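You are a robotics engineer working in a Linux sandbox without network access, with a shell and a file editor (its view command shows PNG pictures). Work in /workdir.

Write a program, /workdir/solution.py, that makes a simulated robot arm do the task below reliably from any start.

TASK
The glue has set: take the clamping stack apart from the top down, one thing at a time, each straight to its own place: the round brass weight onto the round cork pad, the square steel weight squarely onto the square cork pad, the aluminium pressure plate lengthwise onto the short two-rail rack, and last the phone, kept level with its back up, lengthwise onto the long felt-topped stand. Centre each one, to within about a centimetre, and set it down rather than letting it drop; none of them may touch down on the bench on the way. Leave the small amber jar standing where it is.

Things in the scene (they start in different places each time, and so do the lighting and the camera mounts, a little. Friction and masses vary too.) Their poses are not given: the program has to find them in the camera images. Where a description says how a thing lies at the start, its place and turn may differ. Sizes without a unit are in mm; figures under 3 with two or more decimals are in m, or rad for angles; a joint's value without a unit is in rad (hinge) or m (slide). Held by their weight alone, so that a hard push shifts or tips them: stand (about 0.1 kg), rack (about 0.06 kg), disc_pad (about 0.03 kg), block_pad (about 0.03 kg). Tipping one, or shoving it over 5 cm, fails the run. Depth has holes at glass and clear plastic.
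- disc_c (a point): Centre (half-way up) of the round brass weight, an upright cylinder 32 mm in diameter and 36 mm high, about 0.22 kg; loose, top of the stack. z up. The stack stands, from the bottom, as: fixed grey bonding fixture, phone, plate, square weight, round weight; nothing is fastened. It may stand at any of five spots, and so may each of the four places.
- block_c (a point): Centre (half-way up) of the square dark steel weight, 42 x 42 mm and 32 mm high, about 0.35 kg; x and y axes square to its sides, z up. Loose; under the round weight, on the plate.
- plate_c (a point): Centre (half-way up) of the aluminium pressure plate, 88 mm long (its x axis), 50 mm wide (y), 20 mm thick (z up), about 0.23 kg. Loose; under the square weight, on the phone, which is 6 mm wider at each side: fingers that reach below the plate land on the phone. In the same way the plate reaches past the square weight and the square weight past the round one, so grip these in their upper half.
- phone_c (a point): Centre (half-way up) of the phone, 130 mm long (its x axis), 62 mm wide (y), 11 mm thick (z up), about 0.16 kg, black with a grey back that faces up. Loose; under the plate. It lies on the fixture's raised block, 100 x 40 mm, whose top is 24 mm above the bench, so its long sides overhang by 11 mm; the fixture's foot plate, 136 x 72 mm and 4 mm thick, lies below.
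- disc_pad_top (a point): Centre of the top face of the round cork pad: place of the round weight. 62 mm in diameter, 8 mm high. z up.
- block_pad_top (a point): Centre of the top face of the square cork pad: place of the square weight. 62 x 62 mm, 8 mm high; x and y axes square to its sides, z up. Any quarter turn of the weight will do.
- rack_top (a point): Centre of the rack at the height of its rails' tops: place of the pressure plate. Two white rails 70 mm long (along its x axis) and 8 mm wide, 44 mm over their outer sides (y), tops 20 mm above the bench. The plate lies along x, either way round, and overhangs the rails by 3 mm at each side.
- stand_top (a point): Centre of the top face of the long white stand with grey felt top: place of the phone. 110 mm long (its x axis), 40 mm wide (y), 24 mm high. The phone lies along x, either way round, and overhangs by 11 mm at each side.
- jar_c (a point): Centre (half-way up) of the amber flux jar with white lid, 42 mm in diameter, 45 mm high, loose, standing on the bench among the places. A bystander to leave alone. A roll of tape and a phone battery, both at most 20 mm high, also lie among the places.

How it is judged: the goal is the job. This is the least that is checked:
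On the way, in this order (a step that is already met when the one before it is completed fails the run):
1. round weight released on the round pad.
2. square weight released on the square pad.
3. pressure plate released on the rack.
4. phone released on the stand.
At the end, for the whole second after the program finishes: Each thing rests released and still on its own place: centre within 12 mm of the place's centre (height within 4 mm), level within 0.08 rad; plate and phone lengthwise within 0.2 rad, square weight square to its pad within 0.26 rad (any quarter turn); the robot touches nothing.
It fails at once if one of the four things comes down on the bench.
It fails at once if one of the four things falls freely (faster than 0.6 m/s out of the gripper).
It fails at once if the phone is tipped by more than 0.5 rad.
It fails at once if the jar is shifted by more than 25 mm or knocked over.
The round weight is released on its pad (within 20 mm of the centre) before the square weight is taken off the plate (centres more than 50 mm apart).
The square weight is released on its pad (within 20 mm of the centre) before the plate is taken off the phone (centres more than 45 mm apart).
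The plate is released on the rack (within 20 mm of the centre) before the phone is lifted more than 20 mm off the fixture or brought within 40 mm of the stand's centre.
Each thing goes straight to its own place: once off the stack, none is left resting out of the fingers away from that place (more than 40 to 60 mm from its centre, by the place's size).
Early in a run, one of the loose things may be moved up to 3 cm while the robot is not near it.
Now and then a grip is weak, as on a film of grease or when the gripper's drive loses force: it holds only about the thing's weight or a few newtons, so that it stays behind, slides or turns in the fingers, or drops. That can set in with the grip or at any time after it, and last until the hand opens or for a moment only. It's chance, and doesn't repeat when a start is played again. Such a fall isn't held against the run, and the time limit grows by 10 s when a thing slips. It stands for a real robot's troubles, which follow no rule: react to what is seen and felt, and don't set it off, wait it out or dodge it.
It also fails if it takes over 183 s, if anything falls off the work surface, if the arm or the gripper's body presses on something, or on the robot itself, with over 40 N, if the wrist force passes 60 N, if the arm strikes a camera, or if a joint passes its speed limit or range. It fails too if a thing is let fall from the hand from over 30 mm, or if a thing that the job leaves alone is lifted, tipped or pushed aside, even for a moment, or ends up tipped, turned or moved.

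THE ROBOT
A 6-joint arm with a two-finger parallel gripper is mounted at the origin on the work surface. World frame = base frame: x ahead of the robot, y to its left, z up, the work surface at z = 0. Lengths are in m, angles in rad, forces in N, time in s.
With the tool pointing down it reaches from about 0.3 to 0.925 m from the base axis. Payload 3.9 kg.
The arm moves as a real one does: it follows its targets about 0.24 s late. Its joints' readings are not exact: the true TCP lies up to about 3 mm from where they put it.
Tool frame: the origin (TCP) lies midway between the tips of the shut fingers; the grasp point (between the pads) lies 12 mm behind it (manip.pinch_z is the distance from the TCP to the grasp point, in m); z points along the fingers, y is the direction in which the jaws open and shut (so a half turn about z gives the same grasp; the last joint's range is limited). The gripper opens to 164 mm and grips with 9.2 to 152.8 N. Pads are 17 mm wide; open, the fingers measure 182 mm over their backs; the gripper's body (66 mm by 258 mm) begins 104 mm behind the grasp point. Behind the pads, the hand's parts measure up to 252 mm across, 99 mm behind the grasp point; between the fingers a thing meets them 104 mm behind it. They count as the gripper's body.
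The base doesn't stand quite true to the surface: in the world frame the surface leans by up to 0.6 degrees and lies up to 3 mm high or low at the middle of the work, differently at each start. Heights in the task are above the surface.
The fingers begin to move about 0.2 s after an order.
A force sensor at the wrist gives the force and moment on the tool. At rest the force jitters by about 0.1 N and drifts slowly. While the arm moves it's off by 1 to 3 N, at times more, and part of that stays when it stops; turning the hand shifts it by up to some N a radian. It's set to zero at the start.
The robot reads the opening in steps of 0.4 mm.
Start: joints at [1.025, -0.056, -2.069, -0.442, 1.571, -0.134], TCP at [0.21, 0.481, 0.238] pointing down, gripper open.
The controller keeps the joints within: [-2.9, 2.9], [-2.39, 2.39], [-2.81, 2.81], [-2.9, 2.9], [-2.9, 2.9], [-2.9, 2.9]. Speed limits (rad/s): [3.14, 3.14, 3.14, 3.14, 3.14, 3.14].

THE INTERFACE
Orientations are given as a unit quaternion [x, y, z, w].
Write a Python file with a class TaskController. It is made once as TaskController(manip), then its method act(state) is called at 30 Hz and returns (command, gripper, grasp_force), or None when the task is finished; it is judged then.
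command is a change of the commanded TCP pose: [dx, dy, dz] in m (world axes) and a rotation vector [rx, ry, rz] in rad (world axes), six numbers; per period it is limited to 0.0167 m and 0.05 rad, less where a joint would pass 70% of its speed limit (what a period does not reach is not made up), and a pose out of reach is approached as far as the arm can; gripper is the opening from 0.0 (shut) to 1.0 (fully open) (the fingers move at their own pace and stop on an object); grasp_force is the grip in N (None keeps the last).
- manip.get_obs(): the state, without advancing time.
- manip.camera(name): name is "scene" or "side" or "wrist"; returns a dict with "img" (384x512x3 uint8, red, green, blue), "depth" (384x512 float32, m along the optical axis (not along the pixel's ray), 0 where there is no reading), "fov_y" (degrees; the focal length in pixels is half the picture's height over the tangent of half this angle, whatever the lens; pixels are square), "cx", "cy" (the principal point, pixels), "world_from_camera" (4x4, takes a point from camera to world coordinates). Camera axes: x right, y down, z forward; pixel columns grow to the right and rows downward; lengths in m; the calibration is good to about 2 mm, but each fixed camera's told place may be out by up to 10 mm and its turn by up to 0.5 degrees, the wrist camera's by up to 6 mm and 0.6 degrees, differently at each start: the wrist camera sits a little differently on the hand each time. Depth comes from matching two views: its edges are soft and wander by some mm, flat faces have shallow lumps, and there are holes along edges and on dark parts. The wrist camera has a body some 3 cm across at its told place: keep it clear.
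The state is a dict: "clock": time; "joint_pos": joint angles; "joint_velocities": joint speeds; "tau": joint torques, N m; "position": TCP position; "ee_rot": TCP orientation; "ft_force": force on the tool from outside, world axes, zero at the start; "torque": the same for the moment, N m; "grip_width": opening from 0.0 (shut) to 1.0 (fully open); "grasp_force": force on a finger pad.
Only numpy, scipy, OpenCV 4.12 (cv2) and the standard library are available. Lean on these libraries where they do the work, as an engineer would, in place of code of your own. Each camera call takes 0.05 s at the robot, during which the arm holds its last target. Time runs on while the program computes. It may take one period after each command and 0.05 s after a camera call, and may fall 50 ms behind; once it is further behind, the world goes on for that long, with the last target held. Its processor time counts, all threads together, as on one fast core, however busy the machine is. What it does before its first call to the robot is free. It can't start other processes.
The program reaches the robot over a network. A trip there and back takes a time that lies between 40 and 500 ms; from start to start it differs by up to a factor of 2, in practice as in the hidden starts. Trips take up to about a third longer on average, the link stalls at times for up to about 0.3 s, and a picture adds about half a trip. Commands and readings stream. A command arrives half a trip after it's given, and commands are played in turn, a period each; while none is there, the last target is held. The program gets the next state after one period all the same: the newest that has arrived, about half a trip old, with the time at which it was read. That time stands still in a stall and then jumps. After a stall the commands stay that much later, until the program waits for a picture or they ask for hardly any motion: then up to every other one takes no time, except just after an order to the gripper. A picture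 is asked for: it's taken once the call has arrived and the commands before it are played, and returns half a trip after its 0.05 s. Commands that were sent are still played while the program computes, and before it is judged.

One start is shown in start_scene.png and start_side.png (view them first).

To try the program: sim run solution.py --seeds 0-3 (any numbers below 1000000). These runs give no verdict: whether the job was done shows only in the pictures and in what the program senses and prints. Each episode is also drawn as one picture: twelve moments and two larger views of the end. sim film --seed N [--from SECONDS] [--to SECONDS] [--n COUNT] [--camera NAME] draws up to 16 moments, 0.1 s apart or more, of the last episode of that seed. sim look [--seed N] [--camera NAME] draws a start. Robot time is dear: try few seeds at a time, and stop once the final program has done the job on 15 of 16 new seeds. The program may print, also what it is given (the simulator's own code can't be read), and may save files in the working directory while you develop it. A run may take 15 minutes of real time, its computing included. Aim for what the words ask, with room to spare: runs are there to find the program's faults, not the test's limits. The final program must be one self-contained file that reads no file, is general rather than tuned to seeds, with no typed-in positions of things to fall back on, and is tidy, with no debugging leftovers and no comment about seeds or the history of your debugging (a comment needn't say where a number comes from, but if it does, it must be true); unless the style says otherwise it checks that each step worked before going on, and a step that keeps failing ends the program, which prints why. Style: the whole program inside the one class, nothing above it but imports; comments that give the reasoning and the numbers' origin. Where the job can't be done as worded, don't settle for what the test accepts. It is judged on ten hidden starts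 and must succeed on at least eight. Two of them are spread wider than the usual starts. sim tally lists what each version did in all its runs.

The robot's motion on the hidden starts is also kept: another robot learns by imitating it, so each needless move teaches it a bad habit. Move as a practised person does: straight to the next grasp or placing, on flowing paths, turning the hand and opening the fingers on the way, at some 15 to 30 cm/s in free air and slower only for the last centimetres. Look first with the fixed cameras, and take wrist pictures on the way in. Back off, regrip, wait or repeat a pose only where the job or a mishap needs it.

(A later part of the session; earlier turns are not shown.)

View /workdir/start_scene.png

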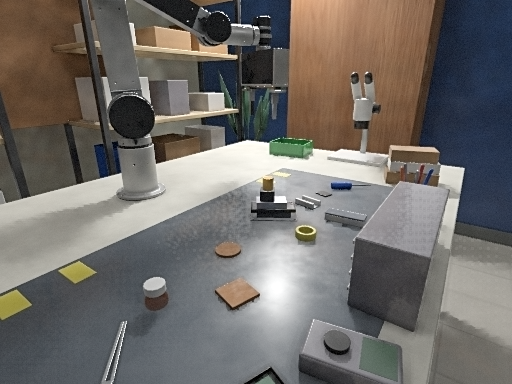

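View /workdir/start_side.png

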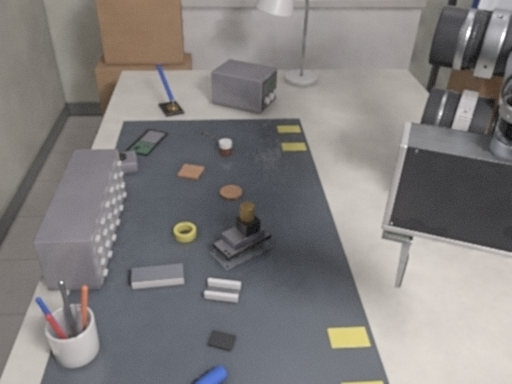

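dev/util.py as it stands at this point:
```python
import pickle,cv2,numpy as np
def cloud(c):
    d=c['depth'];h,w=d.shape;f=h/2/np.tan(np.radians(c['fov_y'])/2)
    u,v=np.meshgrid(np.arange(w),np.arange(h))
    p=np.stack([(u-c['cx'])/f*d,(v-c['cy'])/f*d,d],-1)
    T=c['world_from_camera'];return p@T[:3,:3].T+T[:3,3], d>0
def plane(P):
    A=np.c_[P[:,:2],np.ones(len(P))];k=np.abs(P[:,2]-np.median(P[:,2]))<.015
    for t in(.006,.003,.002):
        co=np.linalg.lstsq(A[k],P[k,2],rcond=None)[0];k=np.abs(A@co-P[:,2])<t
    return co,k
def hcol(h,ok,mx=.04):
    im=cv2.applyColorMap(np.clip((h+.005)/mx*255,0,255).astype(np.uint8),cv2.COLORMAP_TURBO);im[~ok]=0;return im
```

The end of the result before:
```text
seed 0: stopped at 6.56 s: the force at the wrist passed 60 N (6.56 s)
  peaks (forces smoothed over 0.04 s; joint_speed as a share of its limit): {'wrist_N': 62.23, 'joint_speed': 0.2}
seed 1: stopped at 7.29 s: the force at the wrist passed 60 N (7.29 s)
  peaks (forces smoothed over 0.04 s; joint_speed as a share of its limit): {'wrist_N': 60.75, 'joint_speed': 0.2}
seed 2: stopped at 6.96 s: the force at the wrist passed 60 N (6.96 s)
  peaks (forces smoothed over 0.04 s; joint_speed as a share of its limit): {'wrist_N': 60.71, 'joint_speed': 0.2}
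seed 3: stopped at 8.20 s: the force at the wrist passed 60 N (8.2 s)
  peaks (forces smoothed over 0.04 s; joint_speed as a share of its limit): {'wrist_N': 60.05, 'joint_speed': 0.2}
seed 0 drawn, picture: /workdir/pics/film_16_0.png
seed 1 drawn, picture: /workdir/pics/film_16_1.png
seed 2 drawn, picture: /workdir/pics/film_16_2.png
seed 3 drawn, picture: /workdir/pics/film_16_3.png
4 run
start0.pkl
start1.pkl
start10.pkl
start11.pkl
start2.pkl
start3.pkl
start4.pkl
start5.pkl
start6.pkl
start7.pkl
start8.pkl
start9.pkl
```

```bash
cd /workdir; sed -i 's/.008\/30/.002\/30/; s/<3 and/<1.5 and/; s/0.016\]/0.012]/' dev/probe.py; sim run dev/probe.py --seeds 0-3; cat > dev/v3.py <<'E'
from util import *
import glob
np.set_printoptions(precision=4,suppress=True,linewidth=170)
for j,f in enumerate(sorted(glob.glob('data/p_*.pkl'))):
    log,pics=pickle.load(open(f,'rb'))
    for tag,c,st,p,n in pics:
        if tag=='side':continue
        P,ok=cloud(c);m=ok&(abs(P[...,2])<.03);co,k=plane(P[m])
        print(tag,st['clock'],p,st['position'],c['world_from_camera'][:3,3],co,'z@touch %.4f  z@mid %.4f'%(co@[.27,.33,1],co@[.5,0,1]))
    if j==0:
        for i,(st,p,g) in enumerate(log):
            if i%4==0 or st['ft_force'][2]>2:print(i,round(st['clock'],3),p,st['position'],st['ft_force'].round(2),g,round(st['grip_width'],3),round(st['grasp_force'],1))
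E
python3 dev/v3.py
```

```text
seed 0: ran (19.72 s)
  peaks (forces smoothed over 0.04 s; joint_speed as a share of its limit): {'wrist_N': 39.27, 'joint_speed': 0.44}
  printed:
    touch [0.27       0.33       0.00193333] [0.27032713 0.33032268 0.00312823] [-13.29974412 -13.22778817  33.89416983]
seed 1: ran (21.72 s)
  peaks (forces smoothed over 0.04 s; joint_speed as a share of its limit): {'wrist_N': 38.2, 'joint_speed': 0.45}
  printed:
    touch [ 0.27        0.33       -0.00073333] [2.70134893e-01 3.30170299e-01 1.79506123e-04] [-13.34440943 -12.37943451  33.63774784]
seed 2: ran (21.27 s)
  peaks (forces smoothed over 0.04 s; joint_speed as a share of its limit): {'wrist_N': 32.06, 'joint_speed': 0.45}
  printed:
    touch [ 0.27        0.33       -0.00093333] [ 2.70193118e-01  3.30145952e-01 -1.45057089e-04] [-10.4600163  -12.01838889  28.09164195]
seed 3: ran (24.92 s)
  peaks (forces smoothed over 0.04 s; joint_speed as a share of its limit): {'wrist_N': 40.92, 'joint_speed': 0.46}
  printed:
    touch [ 0.27    0.33   -0.0066] [ 0.27031392  0.33041776 -0.00514488] [-14.09382853 -13.47090091  35.19243549]
seed 0 drawn, picture: /workdir/pics/film_20_0.png
seed 1 drawn, picture: /workdir/pics/film_20_1.png
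seed 2 drawn, picture: /workdir/pics/film_20_2.png
seed 3 drawn, picture: /workdir/pics/film_20_3.png
4 run
start 0.1583 [0.21   0.4808 0.2381] [0.2099 0.4807 0.238 ] [0.2479 0.5556 0.4722] [-0.0057  0.0039  0.0062] z@touch 0.0059  z@mid 0.0033
low_moving 1.8833 [0.27 0.33 0.09] [0.2674 0.3381 0.0979] [0.3378 0.3856 0.3391] [-0.0009  0.0097  0.0034] z@touch 0.0063  z@mid 0.0029
low 2.8 [0.27 0.33 0.09] [0.2702 0.3303 0.0904] [0.3455 0.3661 0.3248] [-0.0003  0.0103  0.0031] z@touch 0.0064  z@mid 0.0030
a_moving 14.6583 [0.5  0.15 0.2 ] [0.4904 0.158  0.2003] [0.5639 0.165  0.4345] [-0.003   0.0117  0.0053] z@touch 0.0083  z@mid 0.0038
a 15.5833 [0.5  0.15 0.2 ] [0.5002 0.1504 0.2004] [0.5834 0.1456 0.4348] [-0.0028  0.0119  0.0052] z@touch 0.0083  z@mid 0.0038
b_moving 17.45 [ 0.5  -0.18  0.2 ] [ 0.4999 -0.1697  0.2003] [ 0.5833 -0.1624  0.4345] [-0.0046  0.013   0.0082] z@touch 0.0113  z@mid 0.0059
b 18.3667 [ 0.5  -0.18  0.2 ] [ 0.5002 -0.1796  0.2005] [ 0.5835 -0.1844  0.4348] [-0.0047  0.0129  0.0083] z@touch 0.0114  z@mid 0.0060
0 0.0 [0.2101 0.4805 0.2378] [0.21   0.4808 0.2381] [0. 0. 0.] 1.0 0.999 0.0
4 0.508 [0.2127 0.474  0.2314] [0.2099 0.4807 0.238 ] [-0.01 -0.04 -0.13] 1.0 0.999 0.0
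8 0.642 [0.2181 0.4604 0.218 ] [0.21   0.4807 0.2381] [-0.25  0.58  0.6 ] 1.0 0.999 0.0
12 0.775 [0.2255 0.4417 0.1997] [0.2114 0.4779 0.2353] [-1.51  1.14  1.33] 1.0 0.999 0.0
16 0.908 [0.2342 0.4198 0.1782] [0.2151 0.4689 0.2263] [-0.61  0.17 -0.23] 1.0 0.999 0.0
20 1.033 [0.2434 0.3967 0.1555] [0.2207 0.4555 0.213 ] [0.05 1.31 1.22] 1.0 0.999 0.0
24 1.175 [0.2523 0.3743 0.1335] [0.2286 0.4366 0.1941] [ 0.12 -0.3   0.46] 1.0 0.999 0.0
28 1.308 [0.2602 0.3547 0.1142] [0.2373 0.4157 0.1737] [-1.98  0.85 -0.5 ] 1.0 0.999 0.0
32 1.442 [0.2662 0.3396 0.0994] [0.2463 0.3937 0.152 ] [ 0.64 -1.46 -0.38] 1.0 0.999 0.0
36 1.575 [0.2695 0.3311 0.0911] [0.2547 0.3726 0.1312] [-0.16  0.03 -0.5 ] 1.0 0.999 0.0
40 1.925 [0.27 0.33 0.09] [0.2682 0.336  0.0959] [ 1.7  -0.54 -0.96] 1.0 0.999 0.0
44 2.058 [0.27 0.33 0.09] [0.2695 0.3323 0.0924] [ 0.65 -0.36 -0.5 ] 1.0 0.999 0.0
48 2.192 [0.27 0.33 0.09] [0.27   0.3311 0.0913] [ 0.31 -0.08 -0.53] 1.0 0.999 0.0
52 2.325 [0.27 0.33 0.09] [0.2701 0.3307 0.0908] [ 0.26  0.04 -0.24] 1.0 0.999 0.0
56 2.45 [0.27 0.33 0.09] [0.2701 0.3305 0.0906] [ 0.17  0.15 -0.42] 1.0 0.999 0.0
60 2.592 [0.27   0.33   0.0898] [0.2702 0.3304 0.0905] [ 0.36 -0.02 -0.41] 0.0 0.999 0.0
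64 2.942 [0.27   0.33   0.0845] [0.2702 0.3303 0.0904] [ 0.56 -0.08 -0.31] 0.0 0.999 0.0
68 3.075 [0.27  0.33  0.074] [0.2702 0.3304 0.0903] [0.69 0.02 0.01] 0.0 0.999 0.0
72 3.208 [0.27   0.33   0.0604] [0.2703 0.3305 0.0877] [ 0.26 -0.62  0.43] 0.0 0.951 0.0
76 3.333 [0.27   0.33   0.0456] [0.2704 0.3305 0.0812] [ 0.7  -0.5   0.06] 0.0 0.842 0.0
80 3.475 [0.27  0.33  0.032] [0.2704 0.3306 0.0697] [ 0.39  0.04 -0.04] 0.0 0.713 0.0
84 3.6 [0.27   0.33   0.0215] [0.2705 0.3306 0.0573] [-0.15 -0.28 -1.05] 0.0 0.602 0.0
88 3.742 [0.27   0.33   0.0162] [0.2705 0.3306 0.0429] [ 0.12 -0.51 -0.41] 0.0 0.473 0.0
92 3.867 [0.27  0.33  0.016] [0.2703 0.3305 0.0316] [ 0.84 -0.02 -0.81] 0.0 0.359 0.0
96 4.008 [0.27  0.33  0.016] [0.2702 0.3304 0.0223] [ 0.45  0.41 -0.78] 0.0 0.23 0.0
100 4.142 [0.27  0.33  0.016] [0.2701 0.3303 0.0183] [ 0.52 -0.78 -0.56] 0.0 0.109 0.0
104 4.275 [0.27  0.33  0.016] [0.2702 0.3304 0.0171] [ 0.83 -0.23  0.01] 0.0 0.012 0.0
108 4.408 [0.27   0.33   0.0159] [0.2702 0.3304 0.0167] [ 0.48 -0.06 -0.37] 0.0 0.002 0.0
112 4.542 [0.27   0.33   0.0157] [0.2702 0.3304 0.0166] [ 0.46 -0.22 -0.3 ] 0.0 0.002 0.0
116 4.667 [0.27   0.33   0.0154] [0.2702 0.3304 0.0165] [ 0.41 -0.47 -0.42] 0.0 0.002 0.0
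120 4.808 [0.27   0.33   0.0151] [0.2702 0.3304 0.0163] [ 0.31 -0.41 -0.28] 0.0 0.002 0.0
124 4.942 [0.27   0.33   0.0149] [0.2702 0.3304 0.016 ] [ 0.52 -0.16 -0.16] 0.0 0.002 0.0
128 5.075 [0.27   0.33   0.0146] [0.2702 0.3304 0.0158] [ 0.45 -0.43 -0.38] 0.0 0.002 0.0
132 5.208 [0.27   0.33   0.0143] [0.2702 0.3304 0.0155] [ 0.25 -0.51 -0.22] 0.0 0.002 0.0
136 5.333 [0.27   0.33   0.0141] [0.2702 0.3303 0.0153] [ 0.29 -0.35 -0.19] 0.0 0.002 0.0
140 5.467 [0.27   0.33   0.0138] [0.2702 0.3304 0.015 ] [ 0.28 -0.29 -0.05] 0.0 0.002 0.0
144 5.608 [0.27   0.33   0.0135] [0.2702 0.3304 0.0147] [ 0.41 -0.2   0.01] 0.0 0.002 0.0
148 5.742 [0.27   0.33   0.0133] [0.2702 0.3304 0.0145] [ 0.64 -0.43  0.05] 0.0 0.002 0.0
152 5.875 [0.27  0.33  0.013] [0.2702 0.3304 0.0142] [ 0.53 -0.38 -0.03] 0.0 0.002 0.0
156 6.008 [0.27   0.33   0.0127] [0.2702 0.3304 0.0139] [ 0.49 -0.1  -0.1 ] 0.0 0.002 0.0
160 6.133 [0.27   0.33   0.0125] [0.2702 0.3304 0.0137] [ 0.35 -0.17 -0.33] 0.0 0.002 0.0
164 6.267 [0.27   0.33   0.0122] [0.2702 0.3303 0.0134] [ 0.48 -0.41 -0.32] 0.0 0.002 0.0
168 6.4 [0.27   0.33   0.0119] [0.2702 0.3304 0.0131] [ 0.59 -0.22 -0.3 ] 0.0 0.002 0.0
172 6.542 [0.27   0.33   0.0117] [0.2702 0.3304 0.0129] [ 0.46 -0.2  -0.08] 0.0 0.002 0.0
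176 6.675 [0.27   0.33   0.0114] [0.2702 0.3303 0.0126] [ 0.47 -0.02  0.06] 0.0 0.002 0.0
180 6.8 [0.27   0.33   0.0111] [0.2702 0.3304 0.0123] [ 0.29  0.01 -0.06] 0.0 0.002 0.0
184 6.942 [0.27   0.33   0.0109] [0.2702 0.3304 0.0121] [ 0.33  0.12 -0.05] 0.0 0.002 0.0
188 7.067 [0.27   0.33   0.0106] [0.2702 0.3303 0.0118] [ 0.23 -0.03 -0.1 ] 0.0 0.002 0.0
192 7.208 [0.27   0.33   0.0103] [0.2702 0.3304 0.0115] [ 0.2   0.1  -0.06] 0.0 0.002 0.0
196 7.342 [0.27   0.33   0.0101] [0.2702 0.3304 0.0113] [ 0.6  -0.21 -0.21] 0.0 0.002 0.0
200 7.475 [0.27   0.33   0.0098] [0.2702 0.3304 0.011 ] [ 0.61 -0.13 -0.34] 0.0 0.002 0.0
204 7.608 [0.27   0.33   0.0095] [0.2702 0.3303 0.0107] [ 0.71 -0.01 -0.27] 0.0 0.002 0.0
208 7.733 [0.27   0.33   0.0093] [0.2702 0.3304 0.0105] [ 0.73  0.19 -0.17] 0.0 0.002 0.0
212 7.875 [0.27  0.33  0.009] [0.2702 0.3304 0.0102] [ 0.89  0.23 -0.23] 0.0 0.002 0.0
216 8.008 [0.27   0.33   0.0087] [0.2702 0.3303 0.0099] [ 0.65 -0.12 -0.08] 0.0 0.002 0.0
220 8.133 [0.27   0.33   0.0085] [0.2702 0.3303 0.0096] [ 0.84 -0.05 -0.28] 0.0 0.002 0.0
224 8.275 [0.27   0.33   0.0082] [0.2702 0.3303 0.0094] [ 0.75 -0.02 -0.05] 0.0 0.002 0.0
228 8.408 [0.27   0.33   0.0079] [0.2702 0.3303 0.0091] [ 0.4  -0.25  0.19] 0.0 0.002 0.0
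232 8.542 [0.27   0.33   0.0077] [0.2702 0.3303 0.0089] [ 0.67 -0.09  0.09] 0.0 0.002 0.0
236 8.675 [0.27   0.33   0.0074] [0.2702 0.3303 0.0086] [ 0.45 -0.32 -0.07] 0.0 0.002 0.0
240 8.808 [0.27   0.33   0.0071] [0.2702 0.3303 0.0083] [ 0.59 -0.2  -0.  ] 0.0 0.002 0.0
244 8.942 [0.27   0.33   0.0069] [0.2702 0.3303 0.0081] [ 0.47 -0.25 -0.03] 0.0 0.002 0.0
248 9.075 [0.27   0.33   0.0066] [0.2702 0.3303 0.0078] [ 0.26 -0.47  0.11] 0.0 0.002 0.0
252 9.208 [0.27   0.33   0.0063] [0.2702 0.3303 0.0075] [ 0.13 -0.58 -0.05] 0.0 0.002 0.0
256 9.342 [0.27   0.33   0.0061] [0.2702 0.3303 0.0073] [ 0.55 -0.2   0.14] 0.0 0.002 0.0
260 9.45 [0.27   0.33   0.0058] [0.2702 0.3303 0.007 ] [ 0.39 -0.24  0.03] 0.0 0.002 0.0
264 9.6 [0.27   0.33   0.0055] [0.2702 0.3303 0.0067] [ 0.56 -0.45  0.2 ] 0.0 0.002 0.0
268 9.733 [0.27   0.33   0.0053] [0.2703 0.3303 0.0065] [ 0.39 -0.49 -0.09] 0.0 0.002 0.0
272 9.875 [0.27  0.33  0.005] [0.2703 0.3303 0.0063] [ 0.4  -0.45  0.09] 0.0 0.002 0.0
276 10.008 [0.27   0.33   0.0047] [0.2702 0.3303 0.006 ] [ 0.25 -0.62  0.09] 0.0 0.002 0.0
280 10.133 [0.27   0.33   0.0045] [0.2703 0.3303 0.0058] [ 0.63 -0.4   0.05] 0.0 0.002 0.0
284 10.275 [0.27   0.33   0.0042] [0.2702 0.3303 0.0055] [ 0.44 -0.67  0.19] 0.0 0.002 0.0
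288 10.408 [0.27   0.33   0.0039] [0.2702 0.3303 0.0052] [ 0.29 -0.33  0.19] 0.0 0.002 0.0
292 10.542 [0.27   0.33   0.0037] [0.2703 0.3303 0.005 ] [ 0.61 -0.27  0.14] 0.0 0.002 0.0
296 10.675 [0.27   0.33   0.0034] [0.2702 0.3303 0.0047] [ 0.58 -0.3   0.3 ] 0.0 0.002 0.0
300 10.808 [0.27   0.33   0.0031] [0.2703 0.3303 0.0045] [ 0.39 -0.35  0.33] 0.0 0.002 0.0
304 10.942 [0.27   0.33   0.0029] [0.2703 0.3303 0.0042] [ 0.51 -0.28  0.09] 0.0 0.002 0.0
308 11.075 [0.27   0.33   0.0026] [0.2702 0.3303 0.0039] [ 0.32 -0.12 -0.18] 0.0 0.002 0.0
312 11.208 [0.27   0.33   0.0023] [0.2703 0.3303 0.0037] [ 0.27 -0.1  -0.29] 0.0 0.002 0.0
316 11.342 [0.27   0.33   0.0021] [0.2703 0.3303 0.0034] [ 0.13 -0.13 -0.38] 0.0 0.002 0.0
319 11.442 [0.27   0.33   0.0019] [0.2703 0.3303 0.0032] [-2.08 -2.57  5.34] 0.0 0.002 2.9
320 11.467 [0.27   0.33   0.0019] [0.2703 0.3303 0.0032] [-3.11 -3.32  7.57] 0.0 0.002 4.0
321 11.508 [0.27   0.33   0.0019] [0.2702 0.3303 0.0032] [-4.38 -4.66 11.16] 0.0 0.002 5.8
322 11.542 [0.27   0.33   0.0019] [0.2703 0.3303 0.0032] [-5.47 -5.72 13.89] 0.0 0.002 7.1
323 11.567 [0.27   0.33   0.0019] [0.2703 0.3303 0.0032] [-6.27 -6.32 16.02] 0.0 0.002 8.1
324 11.6 [0.27   0.33   0.0019] [0.2703 0.3303 0.0032] [-7.42 -7.39 18.68] 0.0 0.002 9.5
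325 11.633 [0.27   0.33   0.0019] [0.2703 0.3303 0.0032] [-8.56 -8.53 21.6 ] 0.0 0.002 10.8
326 11.667 [0.27   0.33   0.0019] [0.2703 0.3303 0.0031] [-9.57 -9.59 24.08] 0.0 0.002 12.1
327 11.7 [0.27   0.33   0.0019] [0.2703 0.3303 0.0031] [-10.5  -10.46  26.4 ] 0.0 0.002 13.4
328 11.733 [0.27   0.33   0.0019] [0.2703 0.3304 0.0032] [-11.03 -11.16  28.42] 0.0 0.002 14.3
329 11.767 [0.27   0.33   0.0019] [0.2703 0.3303 0.0031] [-11.8  -11.81  29.88] 0.0 0.002 15.1
330 11.808 [0.27   0.33   0.0019] [0.2703 0.3303 0.0031] [-12.3  -12.2   31.24] 0.0 0.002 15.8
331 11.842 [0.27   0.33   0.0019] [0.2703 0.3304 0.0031] [-12.66 -12.61  32.01] 0.0 0.002 16.2
332 11.875 [0.27   0.33   0.0019] [0.2703 0.3303 0.0031] [-12.89 -12.84  32.56] 0.0 0.002 16.4
333 11.9 [0.27   0.33   0.0019] [0.2703 0.3304 0.0031] [-12.83 -12.89  32.84] 0.0 0.002 16.6
334 11.942 [0.27   0.33   0.0019] [0.2703 0.3303 0.0031] [-13.05 -12.82  33.31] 0.0 0.002 16.8
335 11.975 [0.27   0.33   0.0019] [0.2703 0.3304 0.0031] [-13.13 -13.29  33.46] 0.0 0.002 16.9
336 12.008 [0.27   0.33   0.0019] [0.2703 0.3304 0.0031] [-13.2  -13.34  33.59] 0.0 0.002 17.0
337 12.042 [0.27   0.33   0.0026] [0.2703 0.3303 0.0031] [-13.3  -13.23  33.89] 0.5 0.002 17.1
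338 12.075 [0.27   0.33   0.0045] [0.2703 0.3304 0.0032] [-13.34 -13.14  33.94] 0.5 0.002 17.1
339 12.108 [0.27   0.33   0.0075] [0.2703 0.3303 0.0031] [-13.29 -13.36  34.  ] 0.5 0.002 17.2
340 12.133 [0.27   0.33   0.0116] [0.2703 0.3304 0.0031] [-13.46 -13.32  33.91] 0.5 0.002 17.2
341 12.175 [0.27   0.33   0.0166] [0.2703 0.3303 0.0031] [-13.39 -13.45  34.09] 0.5 0.002 17.2
342 12.2 [0.27   0.33   0.0225] [0.2703 0.3304 0.0031] [-13.33 -13.32  34.17] 0.5 0.002 17.2
343 12.233 [0.27   0.33   0.0293] [0.2703 0.3304 0.0032] [-13.37 -13.22  34.11] 0.5 0.002 17.2
344 12.275 [0.27   0.33   0.0367] [0.2703 0.3304 0.0031] [-12.91 -12.86  31.76] 0.5 0.002 16.2
345 12.308 [0.27   0.33   0.0447] [0.2702 0.3303 0.0032] [1.45 0.74 4.14] 0.5 0.002 2.1
348 12.408 [0.27   0.33   0.0717] [0.2691 0.3293 0.0056] [-0.37  0.15 -2.37] 0.5 0.022 0.0
352 12.542 [0.27   0.33   0.1109] [0.2693 0.3295 0.0199] [ 0.46  0.72 -1.09] 0.5 0.131 0.0
356 12.675 [0.27   0.33   0.1486] [0.2701 0.3302 0.0455] [-0.25 -0.7  -1.53] 0.5 0.25 0.0
360 12.808 [0.27   0.33   0.1794] [0.2711 0.3311 0.0789] [-0.29  0.27 -0.54] 0.5 0.371 0.0
364 12.933 [0.27   0.33   0.1975] [0.2718 0.3316 0.1133] [ 0.72 -0.61 -0.21] 0.5 0.478 0.0
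368 13.075 [0.2715 0.3288 0.2   ] [0.2718 0.3317 0.1503] [1.64 0.22 0.79] 0.5 0.5 0.0
371 13.167 [0.279 0.323 0.2  ] [0.2715 0.3314 0.1699] [-0.21 -0.41  2.06] 0.5 0.5 0.0
372 13.208 [0.2827 0.32   0.2   ] [0.2713 0.3312 0.1772] [ 0.92 -0.74  1.67] 0.5 0.5 0.0
376 13.333 [0.3029 0.3042 0.2   ] [0.2709 0.3304 0.191 ] [-0.41  0.33  1.05] 0.5 0.5 0.0
380 13.467 [0.3296 0.2833 0.2   ] [0.2755 0.326  0.1966] [-1.45  0.83  0.81] 0.5 0.5 0.0
384 13.608 [0.3605 0.2592 0.2   ] [0.2897 0.3151 0.1991] [-0.94  0.79 -0.64] 0.5 0.5 0.0
388 13.733 [0.3932 0.2336 0.2   ] [0.309  0.3002 0.1999] [-1.17  0.67  0.32] 0.5 0.5 0.0
392 13.867 [0.4253 0.2085 0.2   ] [0.3353 0.28   0.2   ] [-1.34  0.04 -0.01] 0.5 0.5 0.0
395 13.975 [0.4475 0.1911 0.2   ] [0.3597 0.2613 0.2001] [-1.61 -0.07  3.13] 0.5 0.5 0.0
396 14.008 [0.4544 0.1857 0.2   ] [0.3675 0.2553 0.2001] [-0.37 -0.66  1.23] 0.5 0.5 0.0
400 14.142 [0.4781 0.1671 0.2   ] [0.3991 0.2308 0.2003] [ 0.8   0.83 -0.48] 0.5 0.5 0.0
404 14.275 [0.4941 0.1546 0.2   ] [0.4297 0.2067 0.2004] [ 1.13 -1.68 -0.34] 0.5 0.5 0.0
408 14.408 [0.5  0.15 0.2 ] [0.4567 0.1851 0.2003] [ 2.67 -1.68 -0.32] 0.5 0.5 0.0
412 14.75 [0.5  0.15 0.2 ] [0.4954 0.154  0.2003] [ 1.23 -1.48 -0.12] 0.5 0.5 0.0
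416 14.892 [0.5  0.15 0.2 ] [0.4986 0.1516 0.2004] [ 0.84 -1.16 -0.18] 0.5 0.5 0.0
420 15.025 [0.5  0.15 0.2 ] [0.4996 0.1508 0.2004] [ 0.51 -0.7  -0.22] 0.5 0.5 0.0
424 15.15 [0.5  0.15 0.2 ] [0.4999 0.1506 0.2005] [ 0.05 -0.6  -0.08] 0.5 0.5 0.0
428 15.292 [0.5  0.15 0.2 ] [0.5001 0.1505 0.2004] [ 0.37 -0.57  0.01] 0.5 0.5 0.0
432 15.65 [0.5    0.1463 0.2   ] [0.5002 0.1504 0.2004] [ 0.61 -0.97 -0.11] 0.5 0.5 0.0
436 15.783 [0.5   0.131 0.2  ] [0.5002 0.1504 0.2004] [ 0.64 -0.62 -0.1 ] 0.5 0.5 0.0
440 15.908 [0.5   0.106 0.2  ] [0.5006 0.1489 0.2005] [ 0.59  0.9  -1.17] 0.5 0.5 0.0
444 16.05 [0.5    0.0735 0.2   ] [0.501  0.1398 0.2007] [ 0.66 -0.3  -0.05] 0.5 0.5 0.0
448 16.183 [0.5    0.0358 0.2   ] [0.501  0.1225 0.2007] [ 0.66 -0.11  0.42] 0.5 0.5 0.0
452 16.317 [ 0.5    -0.0047  0.2   ] [0.5014 0.0969 0.2009] [ 1.28  0.42 -0.07] 0.5 0.5 0.0
456 16.4 [ 0.5    -0.0458  0.2   ] [0.5017 0.0773 0.201 ] [-0.88 -0.95  0.61] 0.5 0.5 0.0
460 16.583 [ 0.5    -0.0851  0.2   ] [0.5021 0.0273 0.201 ] [ 0.09 -2.24 -0.76] 0.5 0.5 0.0
464 16.708 [ 0.5    -0.1205  0.2   ] [ 0.5019 -0.0041  0.201 ] [ 0.63  1.11 -0.17] 0.5 0.5 0.0
468 16.842 [ 0.5    -0.1495  0.2   ] [ 0.501  -0.0397  0.2005] [ 1.71 -0.21 -0.27] 0.5 0.5 0.0
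472 16.975 [ 0.5  -0.17  0.2 ] [ 0.5007 -0.0768  0.2003] [-0.01 -0.83 -0.03] 0.5 0.5 0.0
476 17.117 [ 0.5    -0.1796  0.2   ] [ 0.5004 -0.1134  0.2002] [ 0.83 -0.41  1.42] 0.5 0.5 0.0
480 17.517 [ 0.5  -0.18  0.2 ] [ 0.4999 -0.1739  0.2004] [ 0.79 -0.82 -1.17] 0.5 0.5 0.0
484 17.65 [ 0.5  -0.18  0.2 ] [ 0.5    -0.1778  0.2004] [ 0.55 -0.79 -0.79] 0.5 0.5 0.0
488 17.783 [ 0.5  -0.18  0.2 ] [ 0.5001 -0.1789  0.2005] [ 0.38 -0.4  -0.1 ] 0.5 0.5 0.0
492 17.908 [ 0.5  -0.18  0.2 ] [ 0.5001 -0.1793  0.2004] [ 0.48 -0.17 -0.31] 0.5 0.5 0.0
496 18.05 [ 0.5  -0.18  0.2 ] [ 0.5002 -0.1795  0.2004] [ 0.75 -0.35  0.05] 0.5 0.5 0.0
start 0.2167 [0.2101 0.481  0.2383] [0.2101 0.481  0.2384] [0.248  0.5557 0.4726] [-0.0084 -0.0053  0.008 ] z@touch 0.0040  z@mid 0.0038
low_moving 2.125 [0.27 0.33 0.09] [0.2683 0.3359 0.0958] [0.338  0.3856 0.3391] [-0.0062 -0.0017  0.0057] z@touch 0.0034  z@mid 0.0026
low 3.1417 [0.27 0.33 0.09] [0.2701 0.3301 0.0902] [0.3456 0.3659 0.3245] [-0.0063 -0.0013  0.0055] z@touch 0.0034  z@mid 0.0023
a_moving 16.425 [0.5  0.15 0.2 ] [0.4925 0.1559 0.2   ] [0.564  0.1646 0.4341] [-0.0113 -0.0005  0.0078] z@touch 0.0046  z@mid 0.0021
a 17.425 [0.5  0.15 0.2 ] [0.5001 0.1501 0.2002] [0.5834 0.1453 0.4345] [-0.0114 -0.0005  0.0078] z@touch 0.0046  z@mid 0.0021
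b_moving 19.3417 [ 0.5  -0.18  0.2 ] [ 0.4998 -0.1717  0.2001] [ 0.5833 -0.1626  0.4342] [-0.0126  0.0004  0.0085] z@touch 0.0053  z@mid 0.0023
b 20.3417 [ 0.5  -0.18  0.2 ] [ 0.5001 -0.1799  0.2002] [ 0.5835 -0.1847  0.4345] [-0.0127  0.0004  0.0086] z@touch 0.0053  z@mid 0.0022
start 0.1667 [0.2101 0.481  0.2383] [0.2101 0.481  0.2384] [0.248  0.5557 0.4726] [ 0.0088  0.0023 -0.002 ] z@touch 0.0011  z@mid 0.0024
low_moving 1.8917 [0.27 0.33 0.09] [0.2676 0.3381 0.0979] [0.338  0.3856 0.3391] [ 0.0092  0.0013 -0.0024] z@touch 0.0005  z@mid 0.0022
low 2.825 [0.27 0.33 0.09] [0.2701 0.3302 0.0902] [0.3456 0.3659 0.3245] [ 0.009   0.0015 -0.0025] z@touch 0.0004  z@mid 0.0020
a_moving 16.125 [0.5  0.15 0.2 ] [0.4909 0.1574 0.2   ] [0.5639 0.1649 0.4342] [ 0.0018  0.0003 -0.001 ] z@touch -0.0004  z@mid -0.0001
a 17.1417 [0.5  0.15 0.2 ] [0.5001 0.1501 0.2002] [0.5835 0.1453 0.4345] [ 0.0015  0.0003 -0.001 ] z@touch -0.0005  z@mid -0.0003
b_moving 18.9583 [ 0.5  -0.18  0.2 ] [ 0.4999 -0.1691  0.2   ] [ 0.5834 -0.1626  0.4342] [-0.0003  0.0013 -0.002 ] z@touch -0.0016  z@mid -0.0021
b 19.9167 [ 0.5  -0.18  0.2 ] [ 0.5001 -0.1799  0.2002] [ 0.5835 -0.1847  0.4345] [-0.0004  0.0014 -0.0021] z@touch -0.0017  z@mid -0.0023
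start 0.2333 [0.2099 0.4808 0.2379] [0.2099 0.4808 0.2379] [0.248  0.5556 0.472 ] [ 0.0075 -0.0009 -0.0012] z@touch 0.0005  z@mid 0.0025
low_moving 2.225 [0.27 0.33 0.09] [0.2684 0.3353 0.0953] [0.3378 0.3856 0.3391] [ 0.0099  0.0035 -0.0038] z@touch 0.0001  z@mid 0.0012
low 3.2583 [0.27 0.33 0.09] [0.2702 0.3304 0.0906] [0.3455 0.3661 0.325 ] [ 0.0103  0.0042 -0.0042] z@touch 0.0000  z@mid 0.0010
a_moving 19.5 [0.5  0.15 0.2 ] [0.4928 0.1561 0.2005] [0.5642 0.1645 0.4347] [ 0.0067  0.0054 -0.0018] z@touch 0.0018  z@mid 0.0015
a 20.525 [0.5  0.15 0.2 ] [0.5002 0.1504 0.2006] [0.5834 0.1456 0.435 ] [ 0.0069  0.0054 -0.0019] z@touch 0.0017  z@mid 0.0016
b_moving 22.4917 [ 0.5  -0.18  0.2 ] [ 0.5    -0.1725  0.2005] [ 0.5833 -0.1624  0.4347] [0.0049 0.0066 0.0001] z@touch 0.0036  z@mid 0.0025
b 23.5333 [ 0.5  -0.18  0.2 ] [ 0.5002 -0.1796  0.2006] [ 0.5834 -0.1844  0.435 ] [0.005  0.0066 0.0001] z@touch 0.0036  z@mid 0.0026
```

```bash
cd /workdir; cat > dev/v4.py <<'E'
from util import *
import glob
from scipy.spatial.transform import Rotation as R
np.set_printoptions(precision=2,suppress=True,linewidth=170)
def feat(c,X):
    c=dict(c,world_from_camera=X);Q,ok=cloud(c);Q=Q*1000
    g=c['img'].astype(float).mean(2)
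    # body face
    b=ok&(Q[...,2]<-125)&(Q[...,2]>-200)&(abs(Q[...,1])<50);q=Q[b]
    co=np.linalg.lstsq(np.c_[q[:,1],q[:,2]+130,np.ones(len(q))],q[:,0],rcond=None)[0]
    pr=g[:,200:312].mean(1);dg=np.diff(pr);r=np.argmin(dg[230:])+230;w=np.clip(-dg[r-1:r+2],0,None);rr=r+.5+(w[2]-w[0])/w.sum()
    zz=[np.median(Q[k,200:312,2][ok[k,200:312]]) for k in range(r-2,r+30)]
    pz=np.polyfit(np.arange(r+5,r+30),zz[7:],2)
    out=[]
    for s in(1,-1):
        m=ok&(s*Q[...,1]>65)&(s*Q[...,1]<105)&(Q[...,2]<20)&(Q[...,2]>-45);q=Q[m]
        mid=q[(q[:,2]<-12)&(q[:,2]>-40)]
        out.append([np.percentile(s*mid[:,1],20),np.percentile(mid[:,0],85),np.percentile(q[:,2],90)])
    out=np.array(out)
    return np.r_[co[0]*1000,co[1]*1000,co[2],rr,np.polyval(pz,rr),(out[0,0]-out[1,0])/2,out[:,0].sum(),out[:,1].mean(),out[:,2].mean()]
print('slopeY slopeZ x_body rimrow rimz | ymid ysep xfront ztip')
for i in range(12):
    D=pickle.load(open('data/start%d.pkl'%i,'rb'));st=D['st'];T=np.eye(4);T[:3,:3]=R.from_quat(st['ee_rot']).as_matrix();T[:3,3]=st['position']
    X=np.linalg.inv(T)@D['wrist']['world_from_camera'];print(i,feat(D['wrist'],X))
ims=[]
for f in sorted(glob.glob('data/p_*.pkl')):
    log,pics=pickle.load(open(f,'rb'));d={p[0]:p[1] for p in pics}
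    for t in['start','low_moving','low']:print(t,feat(d[t],X))
    r=[]
    for t in['a','b']:
        c=d[t];P,ok=cloud(c);co,k=plane(P[ok&(abs(P[...,2])<.03)]);h=P[...,2]-(P[...,0]*co[0]+P[...,1]*co[1]+co[2])
        r+=[d[t+'_moving']['img'][...,::-1],hcol(h,ok,.135)]
    ims.append(np.hstack(r))
cv2.imwrite('dev/o.png',np.vstack(ims))
E
python3 dev/v4.py
```

View /workdir/dev/o.png

```text
slopeY slopeZ x_body rimrow rimz | ymid ysep xfront ztip
0 [   4.84   -4.72   30.55  286.5  -133.95    2.45  164.18    5.51   -9.57]
1 [   3.74   -5.89   31.57  282.5  -134.14   -3.39  163.52    6.73   -5.93]
2 [  -3.62   -0.17   29.5   285.91 -131.14    1.62  164.78    4.76   -6.41]
3 [   6.95   -2.25   35.53  263.5  -128.37    0.73  163.27   10.56   -3.67]
4 [   1.41   -5.69   34.27  277.09 -135.64    0.85  163.89    9.28   -9.37]
5 [  -3.54   -1.21   38.3   257.7  -130.      2.29  163.63   13.6    -3.49]
6 [   3.76   -8.62   33.83  281.5  -137.23    2.57  163.88    8.94   -8.84]
7 [  -4.29   -5.34   32.18  280.5  -133.66   -1.17  165.16    7.39   -8.56]
8 [   7.12   -7.69   33.74  276.5  -134.     -0.97  164.37    8.17   -6.89]
9 [   1.44    4.65   33.81  277.5  -134.71    3.22  163.51    9.74   -9.81]
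10 [   3.65   -1.82   30.35  279.52 -128.99   -3.55  165.13    5.38   -4.92]
11 [   0.34   -3.67   29.56  284.5  -130.18    2.78  163.89    4.93   -4.99]
start [   4.42   -3.71   30.6   286.5  -134.08    2.21  164.39    5.37   -8.72]
low_moving [   4.5    -5.14   30.56  286.5  -134.      2.4   164.15    5.68   -6.8 ]
low [   4.57   -4.71   30.57  286.5  -134.      2.22  163.86    5.99   -7.81]
start [   4.63   -5.42   31.6   282.49 -134.27   -3.38  163.45    6.4    -6.1 ]
low_moving [   4.34   -4.16   31.63  282.5  -133.95   -2.47  165.43   71.23    5.31]
low [   4.28   -3.96   31.63  282.5  -134.45   -6.74  156.81   70.41    0.49]
start [  -3.34   -1.37   29.48  285.91 -131.34    1.61  164.78    4.9    -7.31]
low_moving [  -3.64   -0.88   29.49  285.5  -131.12    1.55  164.66    4.98   -5.12]
low [  -3.62   -0.97   29.47  285.75 -130.87    1.53  164.27    4.99   -4.74]
start [   1.65   -5.16   34.29  277.09 -135.97    0.74  163.53    9.56  -10.  ]
low_moving [   1.29   -5.83   34.26  276.89 -135.66    0.74  163.35    9.26   -7.6 ]
low [   1.25   -5.29   34.27  276.88 -135.68    1.04  163.6     9.65   -8.98]
```

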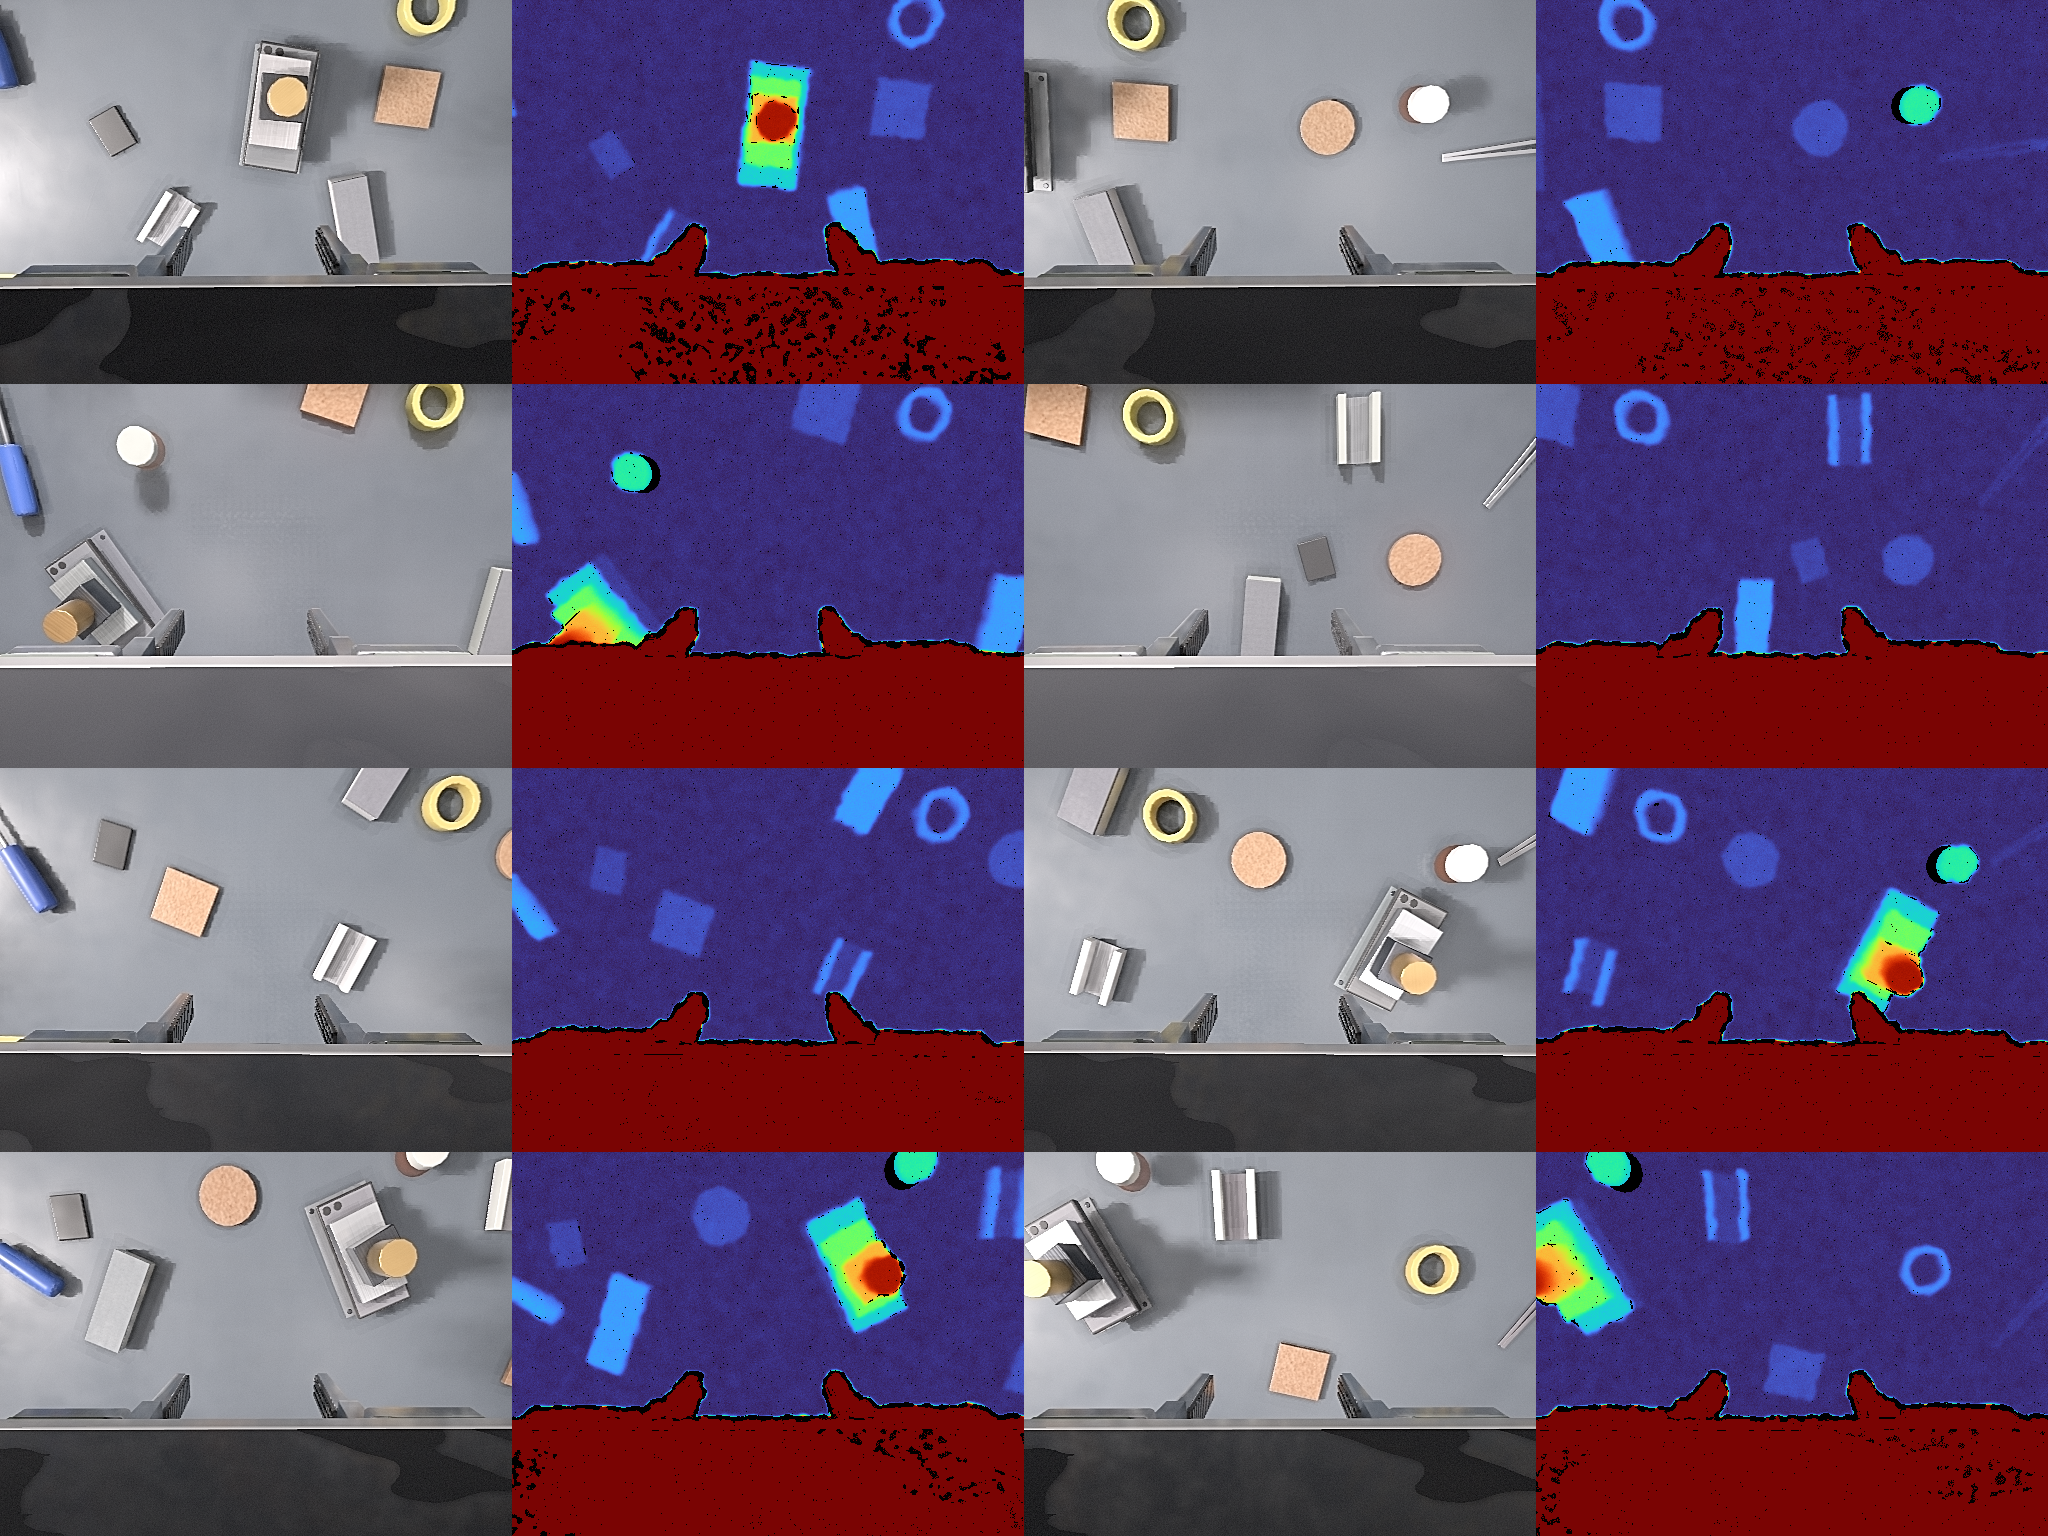

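```bash
cd /workdir; cat > dev/v5.py <<'E'
from util import *
rows=[]
for i in [0,1,6]:
    D=pickle.load(open('data/start%d.pkl'%i,'rb'));r=[]
    H=np.full((300,600),-.1)
    for n in['scene','side']:
        c=D[n];P,ok=cloud(c);m=ok&(P[...,0]>.25)&(P[...,0]<.8)&(abs(P[...,1])<.45)
        co,k=plane(P[m]);h=P[...,2]-(P[...,0]*co[0]+P[...,1]*co[1]+co[2])
        X,Y=np.meshgrid(np.arange(.95,.2,-.0025),np.arange(.75,-.75,-.0025),indexing='ij');X=X[:300,:600];Y=Y[:300,:600]
        G=np.stack([X,Y,co[0]*X+co[1]*Y+co[2]+.008],-1);T=c['world_from_camera'];q=(G-T[:3,3])@T[:3,:3];f=192/np.tan(np.radians(c['fov_y'])/2)
        r.append(cv2.remap(c['img'][...,::-1],(q[...,0]/q[...,2]*f+c['cx']).astype('f4'),(q[...,1]/q[...,2]*f+c['cy']).astype('f4'),1))
        a=((.95-P[...,0])/.0025).astype(int);b=((.75-P[...,1])/.0025).astype(int);m=ok&(a>=0)&(a<300)&(b>=0)&(b<600)
        np.maximum.at(H,(a[m],b[m]),h[m])
        m=ok&(P[...,0]>.7)&(P[...,0]<.95)&(abs(P[...,1])<.15)&(h>.08);print(n,'box h',np.percentile(h[m],[50,90,99]),'x',np.percentile(P[...,0][m],[1,10]))
    H=cv2.dilate(H,np.ones((2,2)));r.append(hcol(H,H>-.05,.2));rows.append(np.hstack(r))
cv2.imwrite('dev/o.png',np.vstack(rows))
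E
python3 dev/v5.py
```

View /workdir/dev/o.png

```text
scene box h [0.13828938 0.13989673 0.14126629] x [0.81551853 0.82853201]
side box h [0.13777884 0.14110887 0.14318846] x [0.80538599 0.81714707]
scene box h [0.13827221 0.14036155 0.14178113] x [0.81810676 0.83140961]
side box h [0.13739162 0.14025325 0.14195025] x [0.80661363 0.8178369 ]
scene box h [0.13751426 0.14025674 0.14177499] x [0.70587245 0.8238128 ]
side box h [0.13698069 0.14079908 0.14364738] x [0.70388179 0.81358004]
```

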